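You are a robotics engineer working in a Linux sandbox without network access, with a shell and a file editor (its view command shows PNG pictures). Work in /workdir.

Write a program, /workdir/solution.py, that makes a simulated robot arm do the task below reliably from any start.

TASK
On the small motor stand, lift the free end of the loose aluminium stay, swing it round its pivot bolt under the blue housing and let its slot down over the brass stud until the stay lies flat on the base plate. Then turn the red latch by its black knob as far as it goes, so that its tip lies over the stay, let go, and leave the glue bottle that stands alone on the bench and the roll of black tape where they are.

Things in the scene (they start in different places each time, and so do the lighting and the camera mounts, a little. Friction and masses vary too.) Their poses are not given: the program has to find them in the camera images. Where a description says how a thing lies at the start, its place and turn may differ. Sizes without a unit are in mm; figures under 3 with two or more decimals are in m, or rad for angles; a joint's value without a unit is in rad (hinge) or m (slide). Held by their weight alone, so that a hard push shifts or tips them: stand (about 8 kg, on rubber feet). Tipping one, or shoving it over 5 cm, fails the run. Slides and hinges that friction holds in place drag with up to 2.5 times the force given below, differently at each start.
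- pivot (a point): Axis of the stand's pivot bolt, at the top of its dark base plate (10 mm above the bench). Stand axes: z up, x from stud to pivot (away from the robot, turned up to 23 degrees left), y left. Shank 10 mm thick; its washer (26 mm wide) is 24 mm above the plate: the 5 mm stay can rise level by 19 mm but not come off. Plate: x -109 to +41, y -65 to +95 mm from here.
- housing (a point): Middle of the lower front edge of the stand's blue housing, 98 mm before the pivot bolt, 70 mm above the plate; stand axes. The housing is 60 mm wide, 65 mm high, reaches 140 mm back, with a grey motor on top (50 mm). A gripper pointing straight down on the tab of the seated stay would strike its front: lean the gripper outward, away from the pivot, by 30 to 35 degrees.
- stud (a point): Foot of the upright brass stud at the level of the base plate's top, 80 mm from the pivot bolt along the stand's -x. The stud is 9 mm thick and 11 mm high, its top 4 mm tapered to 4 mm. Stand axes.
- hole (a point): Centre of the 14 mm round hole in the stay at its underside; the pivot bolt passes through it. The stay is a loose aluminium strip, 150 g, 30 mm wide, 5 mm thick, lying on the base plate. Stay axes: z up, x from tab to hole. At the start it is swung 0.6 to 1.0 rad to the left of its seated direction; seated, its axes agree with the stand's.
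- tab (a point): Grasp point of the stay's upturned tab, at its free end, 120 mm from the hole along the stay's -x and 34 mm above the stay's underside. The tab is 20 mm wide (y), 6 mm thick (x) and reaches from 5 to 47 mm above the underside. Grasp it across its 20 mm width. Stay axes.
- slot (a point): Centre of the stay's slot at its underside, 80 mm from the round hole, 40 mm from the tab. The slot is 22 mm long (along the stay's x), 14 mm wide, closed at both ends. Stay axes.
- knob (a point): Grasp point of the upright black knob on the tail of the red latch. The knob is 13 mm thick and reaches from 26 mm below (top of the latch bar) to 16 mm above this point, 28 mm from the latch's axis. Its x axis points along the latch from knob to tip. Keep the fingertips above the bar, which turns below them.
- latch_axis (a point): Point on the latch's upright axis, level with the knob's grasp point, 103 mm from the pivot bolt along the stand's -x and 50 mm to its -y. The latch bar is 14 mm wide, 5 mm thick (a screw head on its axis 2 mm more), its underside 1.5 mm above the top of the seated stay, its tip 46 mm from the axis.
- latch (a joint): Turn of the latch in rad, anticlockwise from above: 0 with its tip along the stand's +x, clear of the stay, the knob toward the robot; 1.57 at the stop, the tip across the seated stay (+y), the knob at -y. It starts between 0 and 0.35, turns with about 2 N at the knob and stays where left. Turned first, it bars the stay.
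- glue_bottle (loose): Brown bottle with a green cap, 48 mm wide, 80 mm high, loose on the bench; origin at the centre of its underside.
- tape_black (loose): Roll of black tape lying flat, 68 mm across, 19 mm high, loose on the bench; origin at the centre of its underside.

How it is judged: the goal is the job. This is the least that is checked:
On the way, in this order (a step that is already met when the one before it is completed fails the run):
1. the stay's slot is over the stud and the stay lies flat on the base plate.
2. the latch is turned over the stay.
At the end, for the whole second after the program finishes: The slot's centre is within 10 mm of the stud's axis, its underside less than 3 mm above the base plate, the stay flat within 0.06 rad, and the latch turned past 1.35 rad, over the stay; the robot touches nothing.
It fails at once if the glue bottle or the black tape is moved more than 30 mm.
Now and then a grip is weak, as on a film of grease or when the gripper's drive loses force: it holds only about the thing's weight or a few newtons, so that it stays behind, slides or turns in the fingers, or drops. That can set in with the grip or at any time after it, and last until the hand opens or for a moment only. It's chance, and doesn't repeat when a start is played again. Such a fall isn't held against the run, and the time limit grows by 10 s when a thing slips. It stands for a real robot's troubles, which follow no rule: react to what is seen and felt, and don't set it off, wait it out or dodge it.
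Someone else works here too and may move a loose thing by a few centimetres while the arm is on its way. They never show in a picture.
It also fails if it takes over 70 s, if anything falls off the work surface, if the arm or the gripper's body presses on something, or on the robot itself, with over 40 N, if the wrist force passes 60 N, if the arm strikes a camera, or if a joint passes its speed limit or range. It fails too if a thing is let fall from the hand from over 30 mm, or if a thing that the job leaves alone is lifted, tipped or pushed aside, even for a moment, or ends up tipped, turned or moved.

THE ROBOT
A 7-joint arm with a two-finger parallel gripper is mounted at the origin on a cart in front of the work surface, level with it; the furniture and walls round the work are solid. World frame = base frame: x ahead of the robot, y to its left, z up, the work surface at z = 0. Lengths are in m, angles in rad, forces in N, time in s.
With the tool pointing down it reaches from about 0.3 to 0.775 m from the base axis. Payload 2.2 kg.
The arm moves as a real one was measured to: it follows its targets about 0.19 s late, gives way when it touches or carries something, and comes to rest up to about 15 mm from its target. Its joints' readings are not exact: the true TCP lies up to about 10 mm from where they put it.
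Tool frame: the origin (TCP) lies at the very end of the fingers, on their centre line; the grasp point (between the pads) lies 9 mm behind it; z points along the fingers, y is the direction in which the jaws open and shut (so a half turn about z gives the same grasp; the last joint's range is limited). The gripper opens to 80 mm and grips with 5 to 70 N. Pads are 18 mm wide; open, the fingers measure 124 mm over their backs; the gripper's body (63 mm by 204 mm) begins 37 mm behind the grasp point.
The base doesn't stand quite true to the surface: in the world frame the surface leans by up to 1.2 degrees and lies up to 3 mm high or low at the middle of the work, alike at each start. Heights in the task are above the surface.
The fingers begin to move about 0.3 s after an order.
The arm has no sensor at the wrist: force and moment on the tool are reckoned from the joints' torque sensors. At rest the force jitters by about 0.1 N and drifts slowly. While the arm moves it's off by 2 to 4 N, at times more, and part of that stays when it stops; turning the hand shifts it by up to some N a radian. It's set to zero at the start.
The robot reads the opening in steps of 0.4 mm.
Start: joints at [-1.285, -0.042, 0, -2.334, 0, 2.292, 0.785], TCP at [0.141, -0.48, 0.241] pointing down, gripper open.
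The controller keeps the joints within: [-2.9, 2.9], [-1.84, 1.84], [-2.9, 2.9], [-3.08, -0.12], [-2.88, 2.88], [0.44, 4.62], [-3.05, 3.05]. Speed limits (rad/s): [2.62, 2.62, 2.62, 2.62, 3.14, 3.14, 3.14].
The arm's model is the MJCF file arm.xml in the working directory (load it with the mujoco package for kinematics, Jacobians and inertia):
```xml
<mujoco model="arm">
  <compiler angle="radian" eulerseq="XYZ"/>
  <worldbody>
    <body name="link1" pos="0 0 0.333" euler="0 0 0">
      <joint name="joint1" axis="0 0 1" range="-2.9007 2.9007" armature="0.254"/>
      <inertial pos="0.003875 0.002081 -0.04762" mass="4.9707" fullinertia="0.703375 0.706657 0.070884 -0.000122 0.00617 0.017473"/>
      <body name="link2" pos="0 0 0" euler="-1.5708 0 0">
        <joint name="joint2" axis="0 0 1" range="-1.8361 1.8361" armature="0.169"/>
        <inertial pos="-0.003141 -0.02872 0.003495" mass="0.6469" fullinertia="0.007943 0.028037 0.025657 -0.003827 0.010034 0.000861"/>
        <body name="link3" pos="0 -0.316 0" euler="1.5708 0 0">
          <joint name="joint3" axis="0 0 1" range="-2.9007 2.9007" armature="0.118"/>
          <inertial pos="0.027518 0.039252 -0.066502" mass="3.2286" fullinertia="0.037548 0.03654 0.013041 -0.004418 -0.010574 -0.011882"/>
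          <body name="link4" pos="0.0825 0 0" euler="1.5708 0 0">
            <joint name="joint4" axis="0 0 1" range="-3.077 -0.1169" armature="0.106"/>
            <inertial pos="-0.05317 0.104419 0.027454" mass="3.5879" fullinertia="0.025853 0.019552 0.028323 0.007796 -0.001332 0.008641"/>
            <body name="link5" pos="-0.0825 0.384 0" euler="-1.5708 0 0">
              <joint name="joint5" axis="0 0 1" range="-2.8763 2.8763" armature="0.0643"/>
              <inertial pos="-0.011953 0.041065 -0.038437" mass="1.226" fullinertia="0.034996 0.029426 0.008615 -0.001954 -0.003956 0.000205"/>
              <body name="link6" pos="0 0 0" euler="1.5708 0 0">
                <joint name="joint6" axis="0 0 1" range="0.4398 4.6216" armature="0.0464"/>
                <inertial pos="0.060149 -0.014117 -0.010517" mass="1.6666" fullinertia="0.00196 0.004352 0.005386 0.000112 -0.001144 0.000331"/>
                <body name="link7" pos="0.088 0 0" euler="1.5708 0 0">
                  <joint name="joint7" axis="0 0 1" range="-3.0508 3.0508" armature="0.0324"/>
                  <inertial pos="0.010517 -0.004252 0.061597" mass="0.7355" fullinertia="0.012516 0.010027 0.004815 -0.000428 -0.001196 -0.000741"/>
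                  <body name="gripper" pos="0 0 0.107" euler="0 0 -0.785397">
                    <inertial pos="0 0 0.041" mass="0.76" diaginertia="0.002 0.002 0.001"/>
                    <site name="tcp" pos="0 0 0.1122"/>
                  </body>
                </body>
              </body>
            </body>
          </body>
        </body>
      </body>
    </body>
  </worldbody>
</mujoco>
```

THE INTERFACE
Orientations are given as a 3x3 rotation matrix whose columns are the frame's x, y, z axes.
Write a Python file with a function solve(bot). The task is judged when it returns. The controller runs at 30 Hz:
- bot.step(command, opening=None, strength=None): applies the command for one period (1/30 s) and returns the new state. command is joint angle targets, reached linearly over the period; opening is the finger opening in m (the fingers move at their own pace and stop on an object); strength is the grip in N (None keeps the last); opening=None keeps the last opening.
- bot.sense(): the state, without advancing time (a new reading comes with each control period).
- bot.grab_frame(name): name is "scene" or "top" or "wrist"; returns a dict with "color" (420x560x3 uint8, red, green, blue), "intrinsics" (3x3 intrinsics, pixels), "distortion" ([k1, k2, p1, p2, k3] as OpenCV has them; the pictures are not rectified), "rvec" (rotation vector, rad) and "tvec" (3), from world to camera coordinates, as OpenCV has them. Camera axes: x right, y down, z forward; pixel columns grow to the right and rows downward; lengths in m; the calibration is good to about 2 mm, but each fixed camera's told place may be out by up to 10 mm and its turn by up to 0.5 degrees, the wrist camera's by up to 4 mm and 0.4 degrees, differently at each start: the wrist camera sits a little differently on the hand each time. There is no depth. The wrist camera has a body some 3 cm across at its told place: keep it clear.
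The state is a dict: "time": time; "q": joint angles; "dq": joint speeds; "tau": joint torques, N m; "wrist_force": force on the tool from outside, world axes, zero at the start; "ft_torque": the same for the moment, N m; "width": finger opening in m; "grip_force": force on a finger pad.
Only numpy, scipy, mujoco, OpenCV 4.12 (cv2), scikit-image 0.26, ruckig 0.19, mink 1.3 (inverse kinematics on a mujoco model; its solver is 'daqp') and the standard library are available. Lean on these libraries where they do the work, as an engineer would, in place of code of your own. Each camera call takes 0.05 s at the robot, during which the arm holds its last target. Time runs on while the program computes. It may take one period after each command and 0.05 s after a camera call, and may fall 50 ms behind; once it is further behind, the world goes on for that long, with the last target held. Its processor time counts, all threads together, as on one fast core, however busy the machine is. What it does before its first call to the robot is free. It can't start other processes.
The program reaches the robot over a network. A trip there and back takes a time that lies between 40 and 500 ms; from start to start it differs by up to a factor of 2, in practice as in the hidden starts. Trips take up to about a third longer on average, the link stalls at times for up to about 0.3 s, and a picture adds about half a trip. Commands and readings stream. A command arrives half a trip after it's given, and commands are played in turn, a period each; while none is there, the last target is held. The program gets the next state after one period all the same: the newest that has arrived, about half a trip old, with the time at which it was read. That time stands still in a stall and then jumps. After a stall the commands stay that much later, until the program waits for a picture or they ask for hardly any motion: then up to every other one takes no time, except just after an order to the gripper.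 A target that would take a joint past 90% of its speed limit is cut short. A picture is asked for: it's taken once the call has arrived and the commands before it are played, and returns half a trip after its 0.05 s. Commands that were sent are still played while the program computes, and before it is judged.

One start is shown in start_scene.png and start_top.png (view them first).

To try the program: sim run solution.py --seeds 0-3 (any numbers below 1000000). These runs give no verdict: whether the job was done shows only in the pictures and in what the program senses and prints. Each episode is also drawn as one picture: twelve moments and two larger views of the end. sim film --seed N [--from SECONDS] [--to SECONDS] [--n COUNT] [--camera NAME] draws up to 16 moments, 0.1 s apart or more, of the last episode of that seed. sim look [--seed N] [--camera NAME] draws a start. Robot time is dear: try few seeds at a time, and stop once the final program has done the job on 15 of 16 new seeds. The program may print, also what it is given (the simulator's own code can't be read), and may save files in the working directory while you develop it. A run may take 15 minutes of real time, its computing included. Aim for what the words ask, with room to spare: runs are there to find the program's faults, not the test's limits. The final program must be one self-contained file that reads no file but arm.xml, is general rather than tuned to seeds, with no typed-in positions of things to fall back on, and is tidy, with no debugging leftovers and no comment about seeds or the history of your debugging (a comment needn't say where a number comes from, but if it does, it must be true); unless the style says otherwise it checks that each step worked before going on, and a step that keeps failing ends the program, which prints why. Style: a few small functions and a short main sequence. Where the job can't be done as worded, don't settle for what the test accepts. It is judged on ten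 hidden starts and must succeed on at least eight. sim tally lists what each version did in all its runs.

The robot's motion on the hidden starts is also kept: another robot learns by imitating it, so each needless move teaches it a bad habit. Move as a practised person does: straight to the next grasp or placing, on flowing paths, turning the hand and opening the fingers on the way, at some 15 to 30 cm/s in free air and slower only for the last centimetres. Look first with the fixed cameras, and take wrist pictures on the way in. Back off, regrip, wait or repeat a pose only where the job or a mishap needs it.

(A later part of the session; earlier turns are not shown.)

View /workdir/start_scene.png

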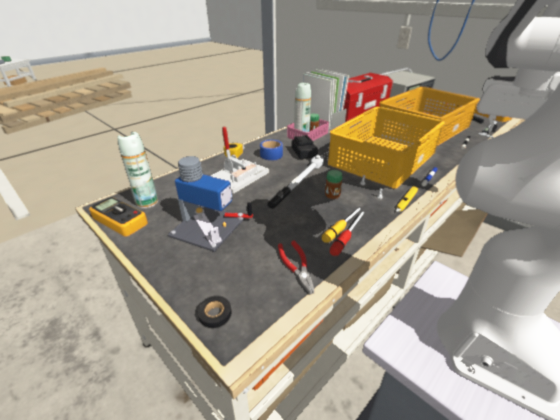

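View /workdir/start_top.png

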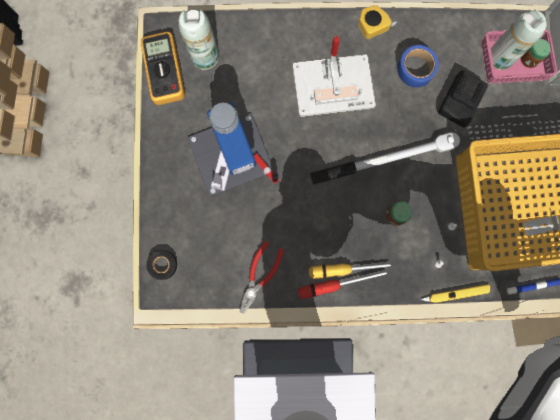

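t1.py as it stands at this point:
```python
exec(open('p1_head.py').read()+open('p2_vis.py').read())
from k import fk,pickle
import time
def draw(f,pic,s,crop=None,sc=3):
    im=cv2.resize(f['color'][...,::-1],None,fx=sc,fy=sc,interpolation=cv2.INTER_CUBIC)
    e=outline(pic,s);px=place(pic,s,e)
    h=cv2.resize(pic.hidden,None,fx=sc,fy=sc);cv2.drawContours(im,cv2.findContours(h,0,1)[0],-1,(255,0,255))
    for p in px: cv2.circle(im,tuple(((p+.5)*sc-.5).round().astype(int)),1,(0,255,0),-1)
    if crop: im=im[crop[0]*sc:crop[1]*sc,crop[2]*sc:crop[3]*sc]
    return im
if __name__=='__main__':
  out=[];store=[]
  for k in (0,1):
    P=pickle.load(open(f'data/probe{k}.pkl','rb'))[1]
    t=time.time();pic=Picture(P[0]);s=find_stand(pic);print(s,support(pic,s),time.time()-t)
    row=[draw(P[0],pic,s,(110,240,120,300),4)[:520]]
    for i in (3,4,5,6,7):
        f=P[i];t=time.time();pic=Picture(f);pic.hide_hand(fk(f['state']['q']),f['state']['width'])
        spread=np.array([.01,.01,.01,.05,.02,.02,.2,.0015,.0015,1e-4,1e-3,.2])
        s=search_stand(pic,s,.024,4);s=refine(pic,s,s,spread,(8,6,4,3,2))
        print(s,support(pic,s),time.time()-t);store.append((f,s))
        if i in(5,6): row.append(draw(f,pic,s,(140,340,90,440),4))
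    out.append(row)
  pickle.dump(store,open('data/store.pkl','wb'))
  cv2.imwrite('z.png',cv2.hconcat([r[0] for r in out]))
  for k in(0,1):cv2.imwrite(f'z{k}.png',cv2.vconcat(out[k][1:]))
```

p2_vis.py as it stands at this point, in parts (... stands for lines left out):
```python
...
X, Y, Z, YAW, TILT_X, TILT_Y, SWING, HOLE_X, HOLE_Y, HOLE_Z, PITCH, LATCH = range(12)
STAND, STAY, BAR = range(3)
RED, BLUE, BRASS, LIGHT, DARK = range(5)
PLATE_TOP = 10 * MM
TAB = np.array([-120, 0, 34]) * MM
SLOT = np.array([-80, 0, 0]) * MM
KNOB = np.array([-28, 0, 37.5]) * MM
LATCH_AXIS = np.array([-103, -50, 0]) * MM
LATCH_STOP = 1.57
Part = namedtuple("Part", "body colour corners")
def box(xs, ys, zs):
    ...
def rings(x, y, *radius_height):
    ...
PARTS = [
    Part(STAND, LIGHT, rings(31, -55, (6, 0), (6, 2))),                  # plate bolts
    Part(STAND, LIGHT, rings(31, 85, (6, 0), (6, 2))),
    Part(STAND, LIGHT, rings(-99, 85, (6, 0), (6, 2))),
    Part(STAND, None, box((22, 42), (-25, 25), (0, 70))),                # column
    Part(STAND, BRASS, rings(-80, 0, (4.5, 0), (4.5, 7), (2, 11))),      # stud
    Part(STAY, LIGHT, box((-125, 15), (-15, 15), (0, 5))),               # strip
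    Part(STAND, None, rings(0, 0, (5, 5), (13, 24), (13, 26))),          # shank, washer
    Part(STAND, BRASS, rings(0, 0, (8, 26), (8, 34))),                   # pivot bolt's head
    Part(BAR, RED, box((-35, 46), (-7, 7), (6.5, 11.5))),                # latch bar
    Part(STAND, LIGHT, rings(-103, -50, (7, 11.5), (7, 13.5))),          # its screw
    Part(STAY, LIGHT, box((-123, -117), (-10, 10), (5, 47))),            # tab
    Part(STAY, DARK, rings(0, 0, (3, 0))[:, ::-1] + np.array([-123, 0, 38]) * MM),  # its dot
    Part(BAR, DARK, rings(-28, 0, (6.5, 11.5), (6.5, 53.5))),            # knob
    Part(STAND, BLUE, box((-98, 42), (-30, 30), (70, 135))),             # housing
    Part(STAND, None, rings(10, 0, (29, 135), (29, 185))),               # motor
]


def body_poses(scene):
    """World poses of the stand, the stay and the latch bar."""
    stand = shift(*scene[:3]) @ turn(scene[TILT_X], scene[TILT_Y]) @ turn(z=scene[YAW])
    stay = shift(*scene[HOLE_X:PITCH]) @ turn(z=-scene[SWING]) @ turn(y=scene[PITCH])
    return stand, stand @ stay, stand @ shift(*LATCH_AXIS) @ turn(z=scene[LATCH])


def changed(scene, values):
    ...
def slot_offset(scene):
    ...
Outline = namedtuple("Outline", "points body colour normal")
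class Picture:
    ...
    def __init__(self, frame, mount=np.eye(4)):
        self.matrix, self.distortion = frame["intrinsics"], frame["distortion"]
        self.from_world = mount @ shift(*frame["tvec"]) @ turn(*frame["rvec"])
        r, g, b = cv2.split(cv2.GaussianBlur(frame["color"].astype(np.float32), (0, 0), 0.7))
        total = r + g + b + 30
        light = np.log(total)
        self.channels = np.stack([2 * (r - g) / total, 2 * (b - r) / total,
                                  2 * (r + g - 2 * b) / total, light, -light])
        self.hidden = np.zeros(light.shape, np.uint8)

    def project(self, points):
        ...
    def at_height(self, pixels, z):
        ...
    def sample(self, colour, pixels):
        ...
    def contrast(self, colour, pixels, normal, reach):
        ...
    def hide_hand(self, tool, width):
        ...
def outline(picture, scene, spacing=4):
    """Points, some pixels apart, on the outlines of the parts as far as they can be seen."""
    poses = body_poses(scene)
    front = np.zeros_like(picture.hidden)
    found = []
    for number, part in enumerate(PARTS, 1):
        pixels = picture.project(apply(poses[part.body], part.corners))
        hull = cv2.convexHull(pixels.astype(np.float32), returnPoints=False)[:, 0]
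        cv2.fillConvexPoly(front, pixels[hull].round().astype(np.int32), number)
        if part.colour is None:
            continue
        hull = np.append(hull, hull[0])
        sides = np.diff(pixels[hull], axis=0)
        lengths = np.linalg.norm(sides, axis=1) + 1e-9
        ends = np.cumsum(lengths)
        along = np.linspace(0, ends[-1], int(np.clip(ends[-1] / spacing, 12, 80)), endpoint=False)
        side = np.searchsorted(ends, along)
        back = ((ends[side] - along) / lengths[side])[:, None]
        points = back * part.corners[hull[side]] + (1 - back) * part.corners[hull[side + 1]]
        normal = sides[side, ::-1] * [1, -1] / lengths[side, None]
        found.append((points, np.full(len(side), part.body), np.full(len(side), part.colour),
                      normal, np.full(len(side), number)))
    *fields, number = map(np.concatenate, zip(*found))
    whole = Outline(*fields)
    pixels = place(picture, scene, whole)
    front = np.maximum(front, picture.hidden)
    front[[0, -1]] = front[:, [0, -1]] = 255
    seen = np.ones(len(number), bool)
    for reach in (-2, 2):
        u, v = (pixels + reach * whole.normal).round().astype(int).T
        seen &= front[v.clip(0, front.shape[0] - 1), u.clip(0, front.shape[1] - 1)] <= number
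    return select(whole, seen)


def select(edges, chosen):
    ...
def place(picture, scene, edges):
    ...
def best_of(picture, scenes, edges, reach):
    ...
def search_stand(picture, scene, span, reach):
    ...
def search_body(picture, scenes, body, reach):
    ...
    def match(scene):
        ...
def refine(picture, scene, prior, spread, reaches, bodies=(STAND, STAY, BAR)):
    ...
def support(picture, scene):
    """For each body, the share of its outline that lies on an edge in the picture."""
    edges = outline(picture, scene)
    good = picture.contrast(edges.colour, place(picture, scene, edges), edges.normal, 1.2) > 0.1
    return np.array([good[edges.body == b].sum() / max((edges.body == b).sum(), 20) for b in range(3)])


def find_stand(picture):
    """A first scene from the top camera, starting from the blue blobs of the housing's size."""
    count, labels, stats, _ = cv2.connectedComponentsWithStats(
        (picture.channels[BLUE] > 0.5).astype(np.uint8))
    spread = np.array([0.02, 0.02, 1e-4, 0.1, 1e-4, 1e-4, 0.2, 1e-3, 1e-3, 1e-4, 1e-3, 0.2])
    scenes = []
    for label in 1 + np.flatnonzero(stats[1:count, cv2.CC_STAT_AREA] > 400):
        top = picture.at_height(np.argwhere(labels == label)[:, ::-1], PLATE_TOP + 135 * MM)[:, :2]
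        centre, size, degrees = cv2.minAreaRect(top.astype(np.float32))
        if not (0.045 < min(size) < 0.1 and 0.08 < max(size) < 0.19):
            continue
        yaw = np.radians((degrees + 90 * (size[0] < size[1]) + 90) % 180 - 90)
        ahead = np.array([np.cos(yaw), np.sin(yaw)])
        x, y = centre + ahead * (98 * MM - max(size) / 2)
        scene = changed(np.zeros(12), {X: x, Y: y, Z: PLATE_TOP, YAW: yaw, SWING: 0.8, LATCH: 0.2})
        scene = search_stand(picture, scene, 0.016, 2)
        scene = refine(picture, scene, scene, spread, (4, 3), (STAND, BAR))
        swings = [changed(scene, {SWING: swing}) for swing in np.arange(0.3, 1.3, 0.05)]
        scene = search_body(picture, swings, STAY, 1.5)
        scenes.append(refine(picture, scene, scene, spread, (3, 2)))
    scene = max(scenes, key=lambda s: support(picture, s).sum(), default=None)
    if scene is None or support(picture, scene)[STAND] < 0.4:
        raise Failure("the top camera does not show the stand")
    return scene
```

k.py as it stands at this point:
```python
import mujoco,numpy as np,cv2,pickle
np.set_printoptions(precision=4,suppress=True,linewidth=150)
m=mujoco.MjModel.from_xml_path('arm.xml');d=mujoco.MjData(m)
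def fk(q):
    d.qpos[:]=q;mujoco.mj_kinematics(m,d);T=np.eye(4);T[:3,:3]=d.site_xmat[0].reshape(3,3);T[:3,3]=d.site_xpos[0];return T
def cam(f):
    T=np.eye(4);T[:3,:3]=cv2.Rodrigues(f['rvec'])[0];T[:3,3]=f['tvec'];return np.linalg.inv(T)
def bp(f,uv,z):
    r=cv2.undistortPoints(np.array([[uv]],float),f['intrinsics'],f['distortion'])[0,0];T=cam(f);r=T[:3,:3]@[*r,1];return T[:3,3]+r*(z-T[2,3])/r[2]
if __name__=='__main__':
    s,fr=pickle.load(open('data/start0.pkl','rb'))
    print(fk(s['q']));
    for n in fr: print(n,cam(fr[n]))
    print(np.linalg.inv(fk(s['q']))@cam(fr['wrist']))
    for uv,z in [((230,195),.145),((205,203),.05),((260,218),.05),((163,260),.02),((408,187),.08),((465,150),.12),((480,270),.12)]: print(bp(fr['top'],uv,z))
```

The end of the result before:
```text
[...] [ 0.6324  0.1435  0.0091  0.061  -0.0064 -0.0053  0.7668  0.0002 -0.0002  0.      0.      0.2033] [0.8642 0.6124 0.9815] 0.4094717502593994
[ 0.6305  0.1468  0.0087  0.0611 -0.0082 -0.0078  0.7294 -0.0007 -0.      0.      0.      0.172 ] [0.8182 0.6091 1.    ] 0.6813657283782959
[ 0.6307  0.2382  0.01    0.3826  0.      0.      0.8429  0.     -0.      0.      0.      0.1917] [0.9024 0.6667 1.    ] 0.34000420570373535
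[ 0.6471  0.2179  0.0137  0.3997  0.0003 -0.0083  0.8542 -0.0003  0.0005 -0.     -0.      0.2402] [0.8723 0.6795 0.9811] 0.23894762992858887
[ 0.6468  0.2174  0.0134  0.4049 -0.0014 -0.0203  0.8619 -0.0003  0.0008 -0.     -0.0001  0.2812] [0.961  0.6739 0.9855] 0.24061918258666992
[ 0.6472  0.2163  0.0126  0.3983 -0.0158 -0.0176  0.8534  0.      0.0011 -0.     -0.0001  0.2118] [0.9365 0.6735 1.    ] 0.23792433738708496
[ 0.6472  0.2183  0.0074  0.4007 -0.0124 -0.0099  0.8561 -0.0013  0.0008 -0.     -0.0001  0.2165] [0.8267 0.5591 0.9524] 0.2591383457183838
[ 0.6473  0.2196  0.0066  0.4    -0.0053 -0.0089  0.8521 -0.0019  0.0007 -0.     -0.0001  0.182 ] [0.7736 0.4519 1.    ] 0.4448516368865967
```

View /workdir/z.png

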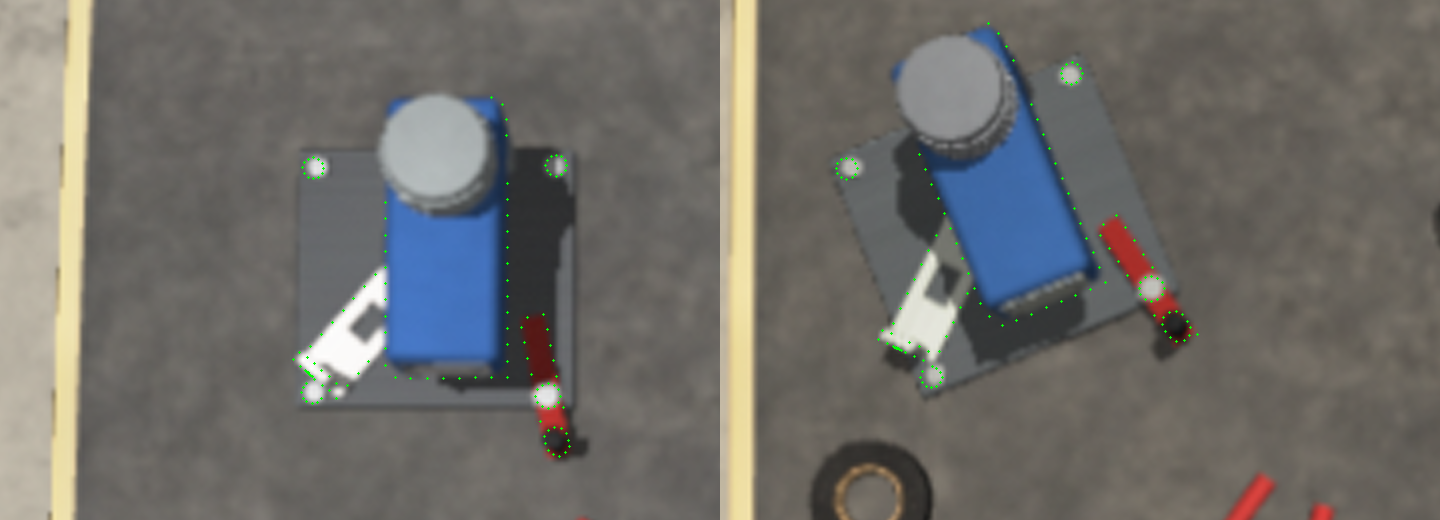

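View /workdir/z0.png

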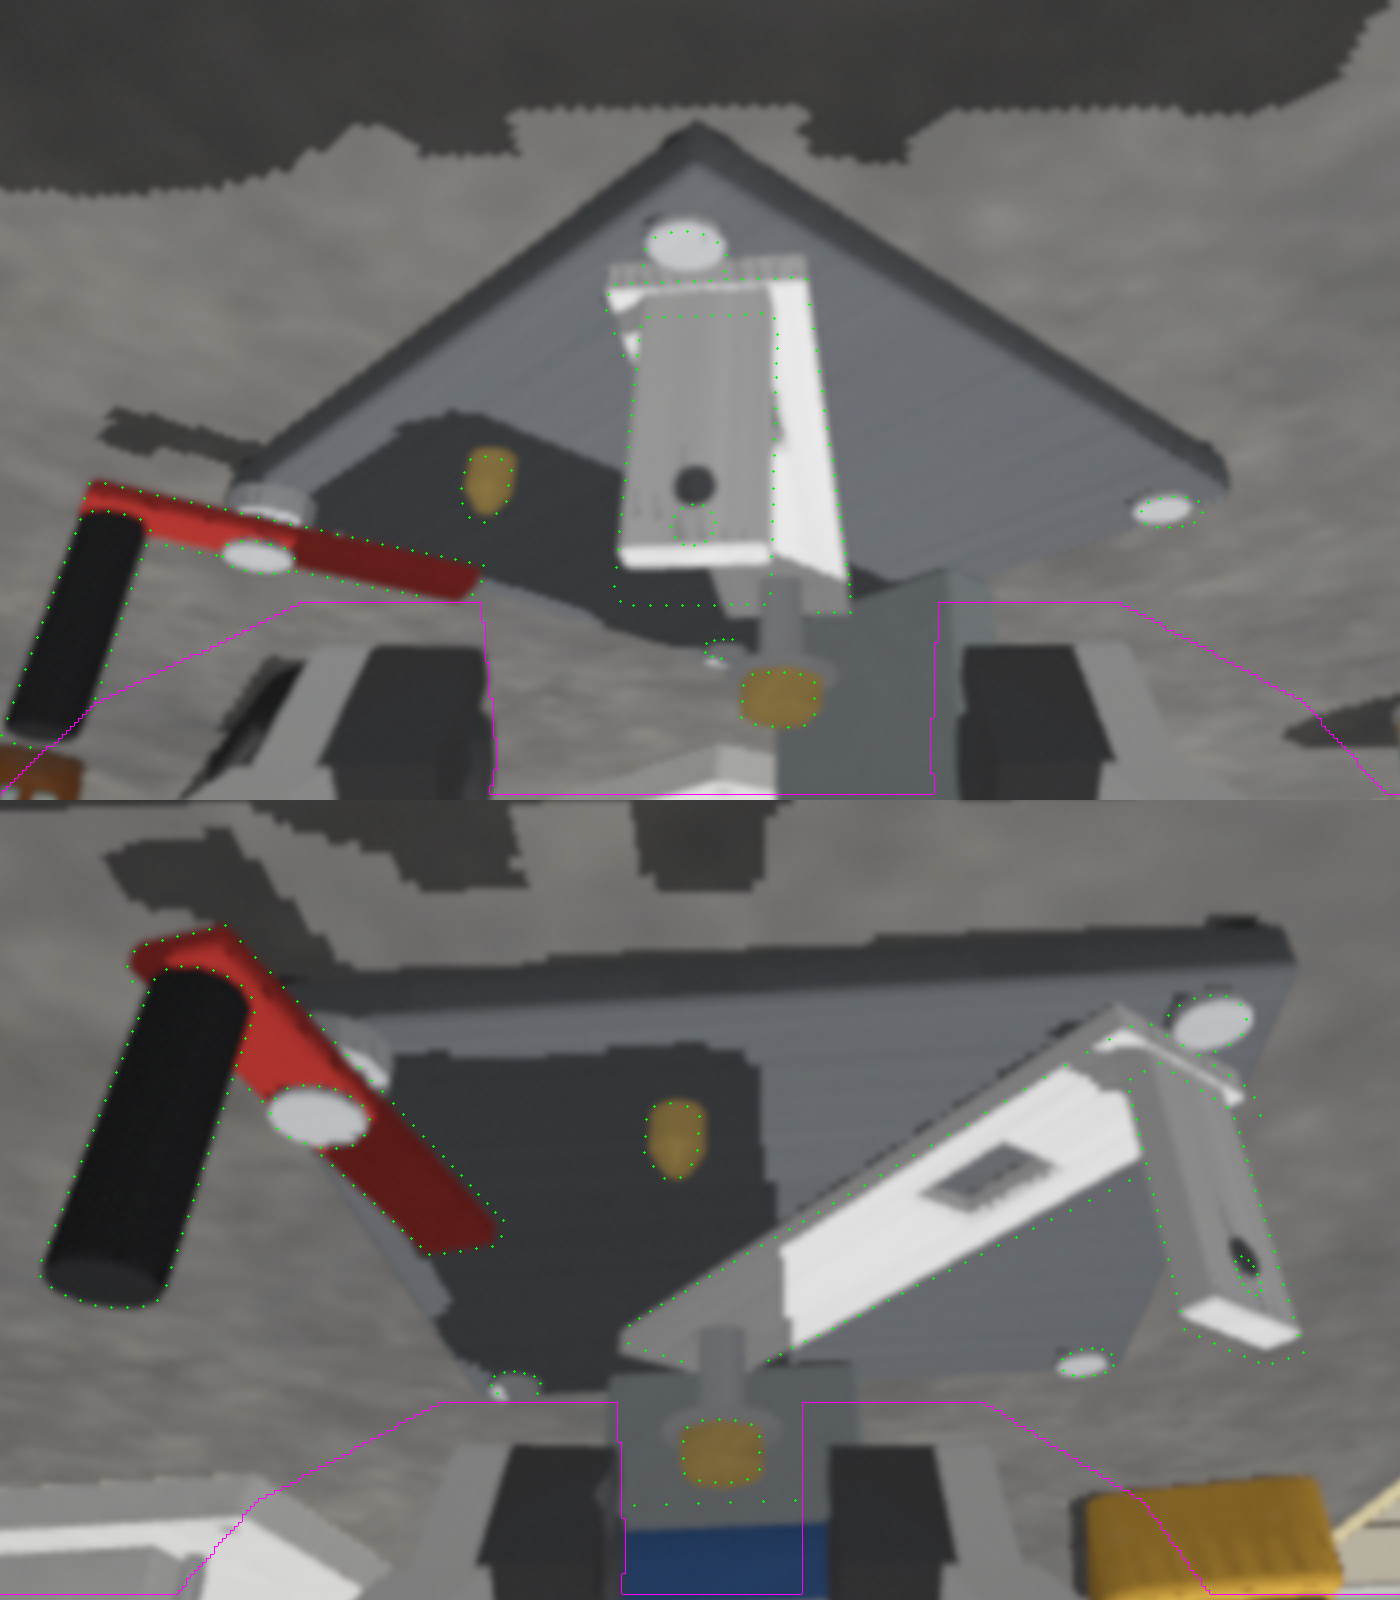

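```bash
cd /workdir; cat > t2.py <<'E'
import t1
from t1 import *
names=dict(bx0=-99,bx1=31,by0=-55,by1=85,br=5.5,bh=1.5,s0=-125,s1=15,hr=8,h0=26,h1=33,tail=-35,sr=7,dz=34,dr=3,hh=0,kr=6.5,bw=7,studr=4.5,sw=15,tw=10,th=47)
def build(D):
    globals().update(D);P=t1.PARTS
    def st(i,c):P[i]=P[i]._replace(corners=c)
    st(0,rings(bx1,by0,(br,0),(br,bh)));st(1,rings(bx1,by1,(br,0),(br,bh)));st(2,rings(bx0,by1,(br,0),(br,bh)))
    st(4,rings(-80,0,(studr,0),(studr,7),(2,11)))
    st(5,box((s0,s1),(-sw,sw),(0,5)));st(7,rings(0,0,(hr,h0),(hr,h1)));st(8,box((tail,46),(-bw,bw),(6.5,11.5)));st(9,rings(-103,-50,(sr,11.5),(sr,13.5)))
    st(10,box((-123,-117),(-tw,tw),(5,th)))
    st(11,rings(0,0,(dr,0))[:,::-1]+np.array([-123,0,dz])*MM);st(12,rings(-28,0,(kr,11.5),(kr,53.5)));st(13,box((-98+hh,42-hh),(-30+hh,30-hh),(70+hh,135-hh)))
store=pickle.load(open('data/store.pkl','rb'));pics=[];S=[]
for f,s in store:
    pic=Picture(f);pic.hide_hand(fk(f['state']['q']),f['state']['width']);pics.append(pic);S.append(changed(s,{Z:.008,TILT_X:0,TILT_Y:0}))
def sc(pic,s):
    e=outline(pic,s,2);c=pic.contrast(e.colour,place(pic,s,e),e.normal,1.).clip(-.1,.5)
    return c
spread=np.array([.01,.01,.01,.05,.02,.02,.2,.0015,.0015,1e-4,1e-3,.2])
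D=dict(names);build(D)
for it in range(4):
    for i,pic in enumerate(pics):
        c=[refine(pic,s,s,spread,(6,4,3,2,2)) for s in [changed(S[i],{Z:S[i][Z]+dz_}) for dz_ in(-.004,0,.004)]]
        S[i]=max(c,key=lambda s:sc(pic,s).mean())
    for k in D:
        def tot(v):
            build({**D,k:v});return sum(sc(p,s).mean() for p,s in zip(pics,S))
        D[k]=max(D[k]+np.array([-3,-2,-1,-.5,-.25,0,.25,.5,1,2,3]),key=tot);build(D)
    print({k:float(v) for k,v in D.items()})
for p,s in zip(pics,S):print(s,support(p,s))
for k in(0,1):cv2.imwrite(f'z{k}.png',cv2.vconcat([draw(store[i][0],pics[i],S[i],(140,340,90,440),4) for i in(5*k+2,5*k+3)]))
E
python t2.py
```

View /workdir/z0.png

```text
{'bx0': -99.0, 'bx1': 31.5, 'by0': -56.0, 'by1': 85.0, 'br': 5.5, 'bh': 1.5, 's0': -123.0, 's1': 18.0, 'hr': 9.0, 'h0': 25.75, 'h1': 33.0, 'tail': -34.75, 'sr': 6.75, 'dz': 36.0, 'dr': 2.75, 'hh': 0.5, 'kr': 6.0, 'bw': 6.0, 'studr': 5.0, 'sw': 15.25, 'tw': 13.0, 'th': 46.0}
{'bx0': -98.75, 'bx1': 31.25, 'by0': -54.0, 'by1': 84.75, 'br': 5.5, 'bh': 1.5, 's0': -120.0, 's1': 19.0, 'hr': 8.75, 'h0': 25.5, 'h1': 33.25, 'tail': -34.5, 'sr': 6.75, 'dz': 36.25, 'dr': 2.75, 'hh': 1.0, 'kr': 5.75, 'bw': 6.0, 'studr': 5.0, 'sw': 15.25, 'tw': 13.0, 'th': 45.75}
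{'bx0': -98.75, 'bx1': 31.25, 'by0': -54.25, 'by1': 84.5, 'br': 5.5, 'bh': 1.5, 's0': -117.0, 's1': 19.0, 'hr': 8.5, 'h0': 25.25, 'h1': 33.25, 'tail': -34.5, 'sr': 6.75, 'dz': 36.25, 'dr': 2.75, 'hh': 1.5, 'kr': 5.75, 'bw': 6.0, 'studr': 5.0, 'sw': 15.25, 'tw': 13.0, 'th': 45.5}
{'bx0': -99.0, 'bx1': 31.25, 'by0': -54.25, 'by1': 84.25, 'br': 5.5, 'bh': 1.5, 's0': -114.0, 's1': 19.0, 'hr': 8.5, 'h0': 25.5, 'h1': 33.25, 'tail': -34.5, 'sr': 6.75, 'dz': 36.5, 'dr': 2.75, 'hh': 1.5, 'kr': 5.75, 'bw': 6.0, 'studr': 5.0, 'sw': 15.25, 'tw': 13.0, 'th': 45.5}
[ 0.637   0.1445  0.0143  0.016  -0.0052 -0.0037  0.7211 -0.0002  0.0004 -0.     -0.      0.2327] [0.9381 0.6389 1.    ]
[ 0.6366  0.1441  0.0139  0.0164 -0.0088 -0.0083  0.7195  0.0005  0.0004  0.     -0.      0.2447] [0.9878 0.5465 1.    ]
[ 0.636   0.1441  0.014   0.0153 -0.0116 -0.0085  0.7136  0.0011  0.0007  0.     -0.      0.2346] [0.9851 0.5417 0.9868]
[ 0.6298  0.1436  0.0109  0.0486 -0.0123 -0.0057  0.7179 -0.0012 -0.0002  0.      0.      0.1934] [0.9882 0.6614 1.    ]
[ 0.6294  0.1463  0.0097  0.0524 -0.0082 -0.0051  0.7184 -0.0008 -0.0005 -0.     -0.      0.1895] [0.8723 0.6481 0.9867]
[ 0.6471  0.2178  0.0131  0.3949 -0.0016 -0.0044  0.853  -0.0007  0.0009 -0.     -0.0001  0.2178] [0.9792 0.8387 1.    ]
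[ 0.6471  0.2167  0.0121  0.3933 -0.0037 -0.0052  0.8498 -0.0002  0.0014 -0.     -0.0001  0.2137] [0.9872 0.7647 1.    ]
[ 0.6455  0.2177  0.0128  0.3954 -0.0056 -0.003   0.8477 -0.0008  0.0019 -0.     -0.0002  0.1918] [0.9839 0.6267 1.    ]
[ 0.6456  0.2173  0.0088  0.3878 -0.0125 -0.0082  0.8426 -0.002   0.0002 -0.     -0.0001  0.199 ] [1.     0.6098 1.    ]
[ 0.6445  0.2179  0.0092  0.3904 -0.0086 -0.0096  0.8446 -0.0025 -0.0005 -0.     -0.0001  0.1894] [0.9623 0.5149 1.    ]
```

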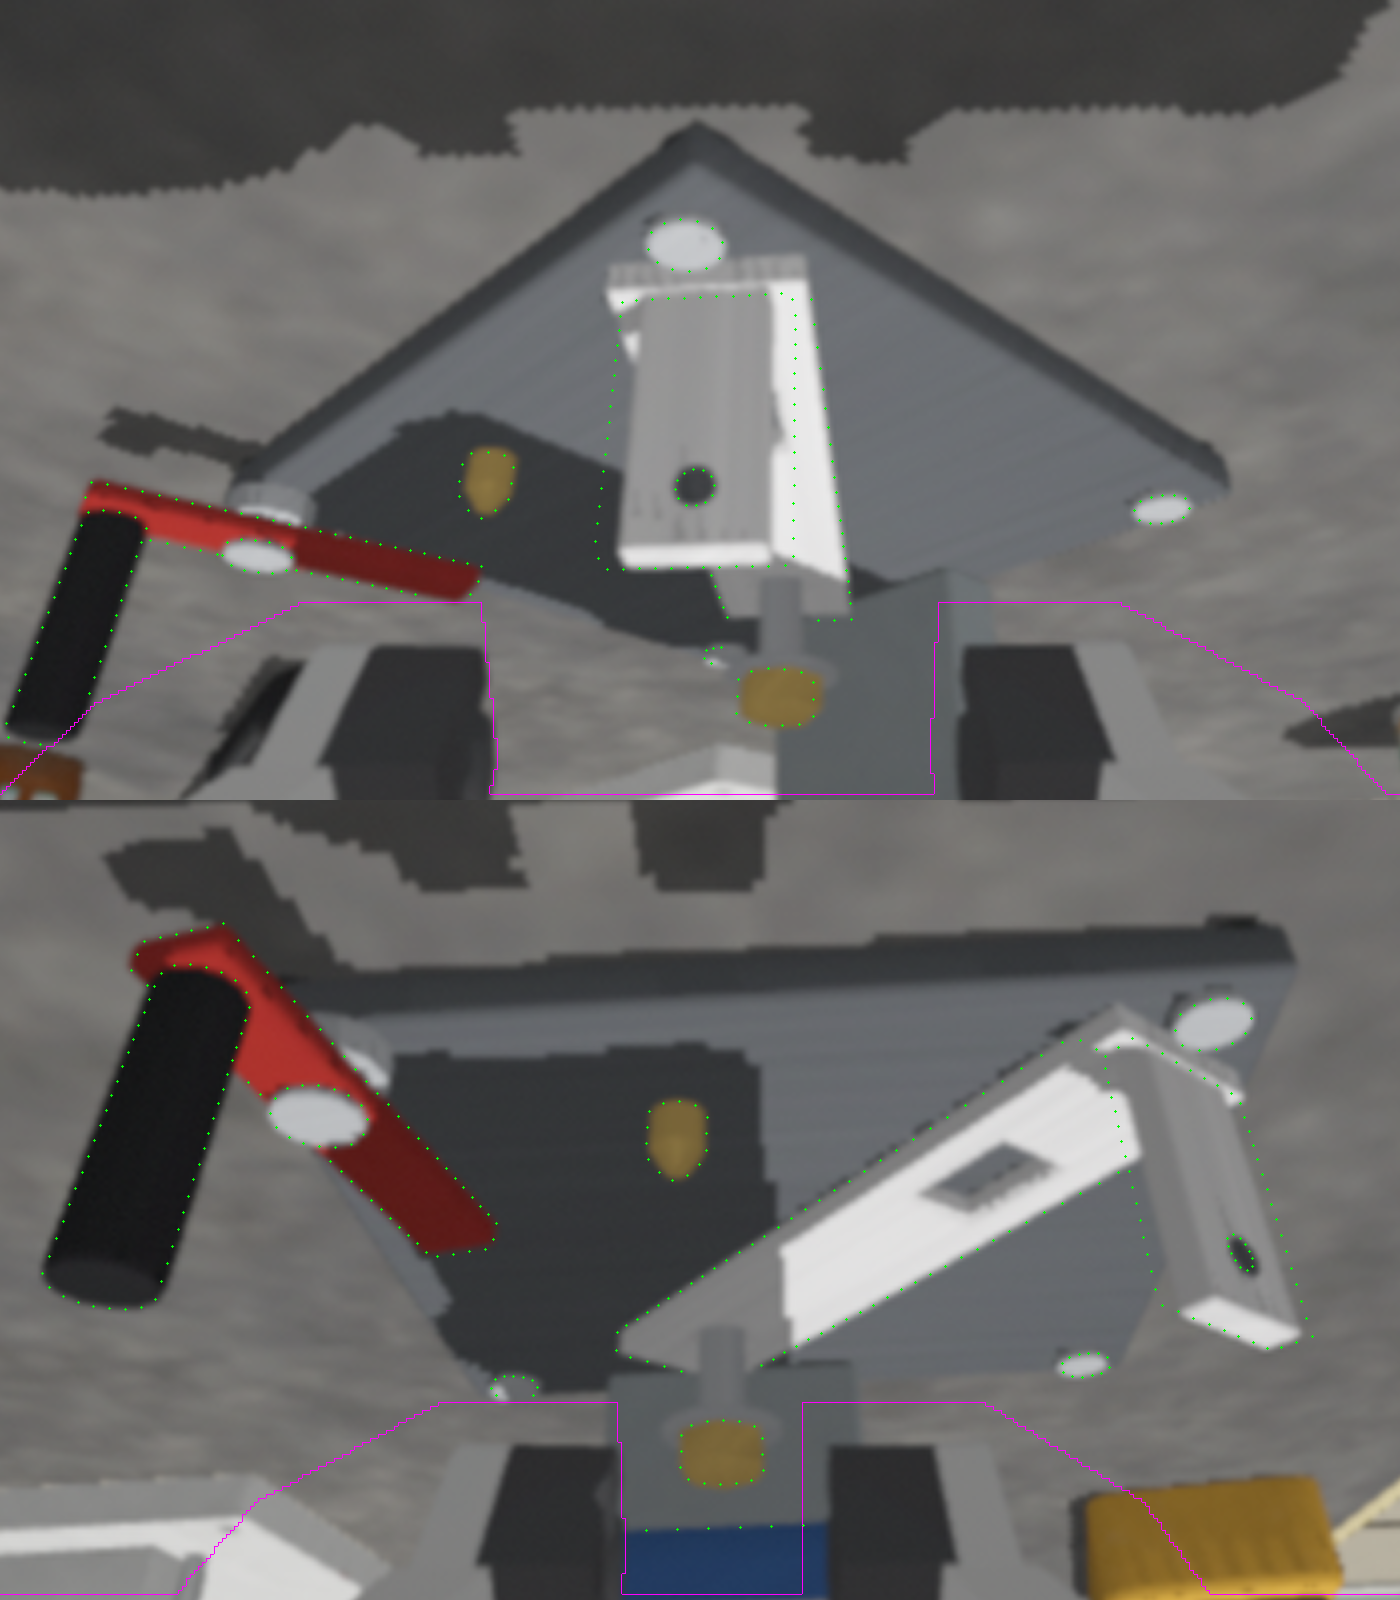

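```bash
cd /workdir; python - <<'E'
s=open('p2_vis.py').read()
s=s.replace('''        total = r + g + b + 30
        light = np.log(total)
        self.channels = np.stack([2 * (r - g) / total, 2 * (b - r) / total,
                                  2 * (r + g - 2 * b) / total, light, -light])
        self.hidden = np.zeros(light.shape, np.uint8)
''','''        total = r + g + b
        nearby = cv2.blur(cv2.blur(total, (13, 13)), (13, 13)) + 30
        self.channels = np.stack([2 * (r - g), 2 * (b - r), 2 * (r + g - 2 * b), total, -total]) / nearby
        self.hidden = np.zeros(total.shape, np.uint8)
''')
s=s.replace('''    seen = np.ones(len(number), bool)
    for reach in (-2, 2):
        u, v = (pixels + reach * whole.normal).round().astype(int).T
        seen &= front[v.clip(0, front.shape[0] - 1), u.clip(0, front.shape[1] - 1)] <= number
    return select(whole, seen)
''','''    probes = (pixels + np.multiply.outer([-2, 2], whole.normal)).round().astype(int)
    inside, outside = front[probes[..., 1].clip(0, front.shape[0] - 1),
                            probes[..., 0].clip(0, front.shape[1] - 1)]
    colour_of = np.array([None] + [part.colour for part in PARTS])
    blends_in = (outside < number) & (colour_of[np.minimum(outside, number)] == whole.colour)
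    return select(whole, (inside <= number) & (outside <= number) & ~blends_in)
''')
s=s.replace('''def find_stand(''','''def find_mount(frame, state, tool):
    """Correction to the wrist camera's told place, from where it sees the black finger pads."""
    picture = Picture(frame)
    starts, ends = (PAD_EDGES[:, i] + [0, state["width"] / 2, 0] for i in (0, 1))
    lines = np.linspace(starts, ends, 12, axis=1)
    lines = apply(tool, np.r_[lines, lines[:, ::-1] * [1, -1, 1]])
    along = np.gradient(picture.project(lines), axis=1).reshape(-1, 2)
    normal = along[:, ::-1] * [1, -1] / np.linalg.norm(along, axis=1, keepdims=True)
    to_world = np.linalg.inv(picture.from_world)[:3, :3]
    best = np.zeros(3)
    for span, reach in ((5 * MM, 2.0), (1 * MM, 1.0)):
        shifts = best + span * np.mgrid[-1:1:11j, -1:1:11j, -1:1:11j].reshape(3, -1).T
        pixels = picture.project(lines.reshape(-1, 3) + (shifts @ to_world.T)[:, None])
        best = shifts[picture.contrast(DARK, pixels, normal, reach).clip(-0.2, 0.8).sum(1).argmax()]
    return shift(*best)


def find_stand(''')
s=s.replace('''

def body_poses''','''
# Edges of a black finger pad in tool axes, y counted from the gripping face.
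PAD_EDGES = np.array([[(5, 2, 0), (5, 11, 0)],
                      [(5.5, 12, -2), (8.5, 11, -16)],
                      [(-8.5, 8, -18), (-8.5, 2, -18)]]) * MM


def body_poses''')
open('p2_vis.py','w').write(s)
E
sed -i "s/sw=15,tw=10,th=47/sw=15,tw=10,th=47/; s/dz=34/dz=37/; s/s1=15/s1=18/" t2.py; python t2.py
cat > t3.py <<'E'
import t1
from t1 import *
s0,fr=pickle.load(open('data/start0.pkl','rb'));tool=fk(s0['q'])
F=[{**fr['wrist'],'color':cv2.imread(f'data/w{i}.png')[...,::-1].copy()} for i in range(20)]
pics=[Picture(f) for f in F]
def lines(E):
    st,en=(E[:,i]+[0,.04,0] for i in(0,1));l=np.linspace(st,en,12,axis=1);return apply(tool,np.r_[l,l[:,::-1]*[1,-1,1]])
for it in range(4):
    M=np.array([find_mount(f,s0,tool)[:3,3] for f in F]);print(M.mean(0)*1e3,M.std(0)*1e3)
    Rw=np.linalg.inv(pics[0].from_world)[:3,:3]
    def tot(E):
        l=lines(E);al=np.gradient(pics[0].project(l),axis=1).reshape(-1,2);n=al[:,::-1]*[1,-1]/np.linalg.norm(al,axis=1,keepdims=True)
        return sum(p.contrast(DARK,p.project(l.reshape(-1,3)+Rw@m),n,1).sum() for p,m in zip(pics,M))
    for rep in range(2):
      for idx in [(0,slice(None),0),(1,0,1),(1,1,1),(2,slice(None),0)]:
        def mod(dv): E=t1.PAD_EDGES.copy();E[idx]+=dv;return E
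        t1.PAD_EDGES=max((mod(dv) for dv in np.arange(-3,3.01,.1)*MM),key=tot)
    if it<3: 
        mm=tool[:3,:3].T@Rw@M.mean(0);t1.PAD_EDGES+=mm*[1,0,1]
    print(t1.PAD_EDGES.reshape(3,6)*1e3)
print(M*1e3,np.linalg.norm(M,axis=1)*1e3)
ims=[]
for f,p,m in list(zip(F,pics,M))[:6]:
    im=cv2.resize(f['color'][...,::-1],None,fx=3,fy=3,interpolation=cv2.INTER_CUBIC)
    for q in p.project(lines(t1.PAD_EDGES).reshape(-1,3)+Rw@m): cv2.circle(im,tuple(((q+.5)*3-.5).round().astype(int)),1,(0,255,0),-1)
    ims.append(cv2.hconcat([im[830:1160,300:570],im[830:1160,1050:1320]]))
cv2.imwrite('z.png',cv2.vconcat([cv2.hconcat(ims[:3]),cv2.hconcat(ims[3:])]))
E
python t3.py
```

View /workdir/z1.png

View /workdir/z.png

```text
{'bx0': -98.5, 'bx1': 31.25, 'by0': -55.25, 'by1': 84.75, 'br': 5.5, 'bh': 1.5, 's0': -125.25, 's1': 20.0, 'hr': 9.0, 'h0': 25.5, 'h1': 33.0, 'tail': -34.5, 'sr': 6.75, 'dz': 36.5, 'dr': 2.75, 'hh': 1.0, 'kr': 6.25, 'bw': 6.0, 'studr': 4.75, 'sw': 15.0, 'tw': 9.75, 'th': 46.5}
{'bx0': -98.5, 'bx1': 31.5, 'by0': -55.25, 'by1': 84.5, 'br': 5.5, 'bh': 1.25, 's0': -125.25, 's1': 20.0, 'hr': 8.75, 'h0': 25.5, 'h1': 33.25, 'tail': -34.5, 'sr': 6.5, 'dz': 36.75, 'dr': 3.0, 'hh': 1.5, 'kr': 6.0, 'bw': 6.0, 'studr': 4.75, 'sw': 15.0, 'tw': 9.5, 'th': 46.5}
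{'bx0': -98.5, 'bx1': 32.0, 'by0': -55.0, 'by1': 84.25, 'br': 5.5, 'bh': 1.25, 's0': -125.25, 's1': 19.75, 'hr': 8.75, 'h0': 25.5, 'h1': 33.25, 'tail': -34.5, 'sr': 6.5, 'dz': 36.75, 'dr': 2.75, 'hh': 1.5, 'kr': 6.0, 'bw': 6.0, 'studr': 4.75, 'sw': 15.25, 'tw': 9.75, 'th': 46.5}
{'bx0': -98.5, 'bx1': 32.25, 'by0': -54.5, 'by1': 84.25, 'br': 5.5, 'bh': 1.25, 's0': -124.25, 's1': 18.75, 'hr': 8.5, 'h0': 25.5, 'h1': 33.5, 'tail': -34.5, 'sr': 6.5, 'dz': 36.75, 'dr': 2.75, 'hh': 1.75, 'kr': 6.0, 'bw': 6.0, 'studr': 4.75, 'sw': 15.25, 'tw': 9.75, 'th': 46.5}
[ 0.6373  0.1438  0.0143  0.0125 -0.0114 -0.0069  0.7138 -0.      0.0007 -0.     -0.      0.2351] [0.9348 0.9107 1.    ]
[ 0.6369  0.1434  0.0137  0.0138 -0.013  -0.0106  0.7142  0.0006  0.0009  0.     -0.      0.2375] [0.987  0.8462 1.    ]
[ 0.6363  0.1436  0.0139  0.0137 -0.014  -0.0107  0.712   0.0008  0.0011 -0.     -0.0001  0.2404] [1.     0.8611 0.9867]
[ 0.6298  0.1435  0.0111  0.047  -0.0154 -0.007   0.7171 -0.0012 -0.0002 -0.     -0.      0.196 ] [1.     0.7091 1.    ]
[ 0.6292  0.1465  0.0097  0.0537 -0.0067 -0.0041  0.7149 -0.0009 -0.0004  0.     -0.      0.1897] [0.9318 0.5745 0.9867]
[ 0.6481  0.2167  0.0124  0.3901 -0.0067 -0.0064  0.8474 -0.0002  0.0009 -0.     -0.0001  0.2061] [0.9787 0.94   1.    ]
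[ 0.6475  0.2161  0.0118  0.3912 -0.0068 -0.0065  0.8457  0.0002  0.0015 -0.     -0.0001  0.2033] [1.     0.9138 1.    ]
[ 0.6467  0.2163  0.0122  0.3915 -0.0079 -0.0066  0.8445 -0.0001  0.0018 -0.     -0.0002  0.2032] [1.     0.9672 1.    ]
[ 0.6455  0.2172  0.0087  0.3854 -0.0138 -0.0073  0.8429 -0.002   0.0003 -0.     -0.0001  0.2002] [1.     0.6396 1.    ]
[ 0.6445  0.2183  0.0089  0.3939 -0.006  -0.0075  0.8406 -0.0023 -0.0004 -0.     -0.0001  0.1821] [0.9796 0.5056 1.    ]
[-1.54  0.07  0.27] [1.3522 1.8081 2.4741]
[[  5.2385   2.       0.2272   5.2385  11.       0.2272]
 [  5.3385  12.4     -1.7728   8.3385  10.5    -15.7728]
 [ -8.8615   8.     -17.7728  -8.8615   2.     -17.7728]]
[-1.11  1.    2.18] [1.5968 1.7618 1.8187]
[[  3.9368   2.       1.9174   3.9368  11.       1.9174]
 [  3.6368  12.5     -0.0826   6.6368  10.4    -14.0826]
 [-10.8632   8.     -16.0826 -10.8632   2.     -16.0826]]
[-0.98  0.21  0.47] [1.5797 1.6364 1.8279]
[[  3.6745   2.       2.2833   3.6745  11.       2.2833]
 [  3.2745  12.6      0.2833   6.2745  10.5    -13.7167]
 [-11.2255   8.     -15.7167 -11.2255   2.     -15.7167]]
[-0.99  0.11  0.16] [1.5767 1.6751 1.8683]
[[  3.7745   2.       2.2833   3.7745  11.       2.2833]
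 [  3.2745  12.7      0.2833   6.2745  10.6    -13.7167]
 [-11.2255   8.     -15.7167 -11.2255   2.     -15.7167]]
[[ 0.8  1.8  0.6]
 [-3.4  1.   0.6]
 [-0.4  2.2  2.4]
 [-0.4 -0.6 -1. ]
 [-0.6 -2.4  3.6]
 [ 0.2 -4.   1.4]
 [ 0.6  0.2 -2. ]
 [-1.8 -0.4  0. ]
 [-2.4  0.4  0.2]
 [ 0.8 -0.2 -0.2]
 [-3.2  1.2  3.6]
 [ 0.2  2.   3. ]
 [-1.  -1.4 -2.4]
 [ 1.2  0.  -1. ]
 [ 0.4  1.2  0.4]
 [-4.4 -1.  -2.4]
 [-1.6  1.8 -1. ]
 [-1.6 -2.4 -2.4]
 [-0.2  2.4 -1.2]
 [-3.   0.4  1. ]] [2.0591 3.5944 3.2802 1.2329 4.3681 4.2426 2.0976 1.8439 2.4413 0.8485 4.9639 3.6111 2.953  1.562  1.3266 5.1108 2.6077 3.7523 2.6907 3.1875]
```

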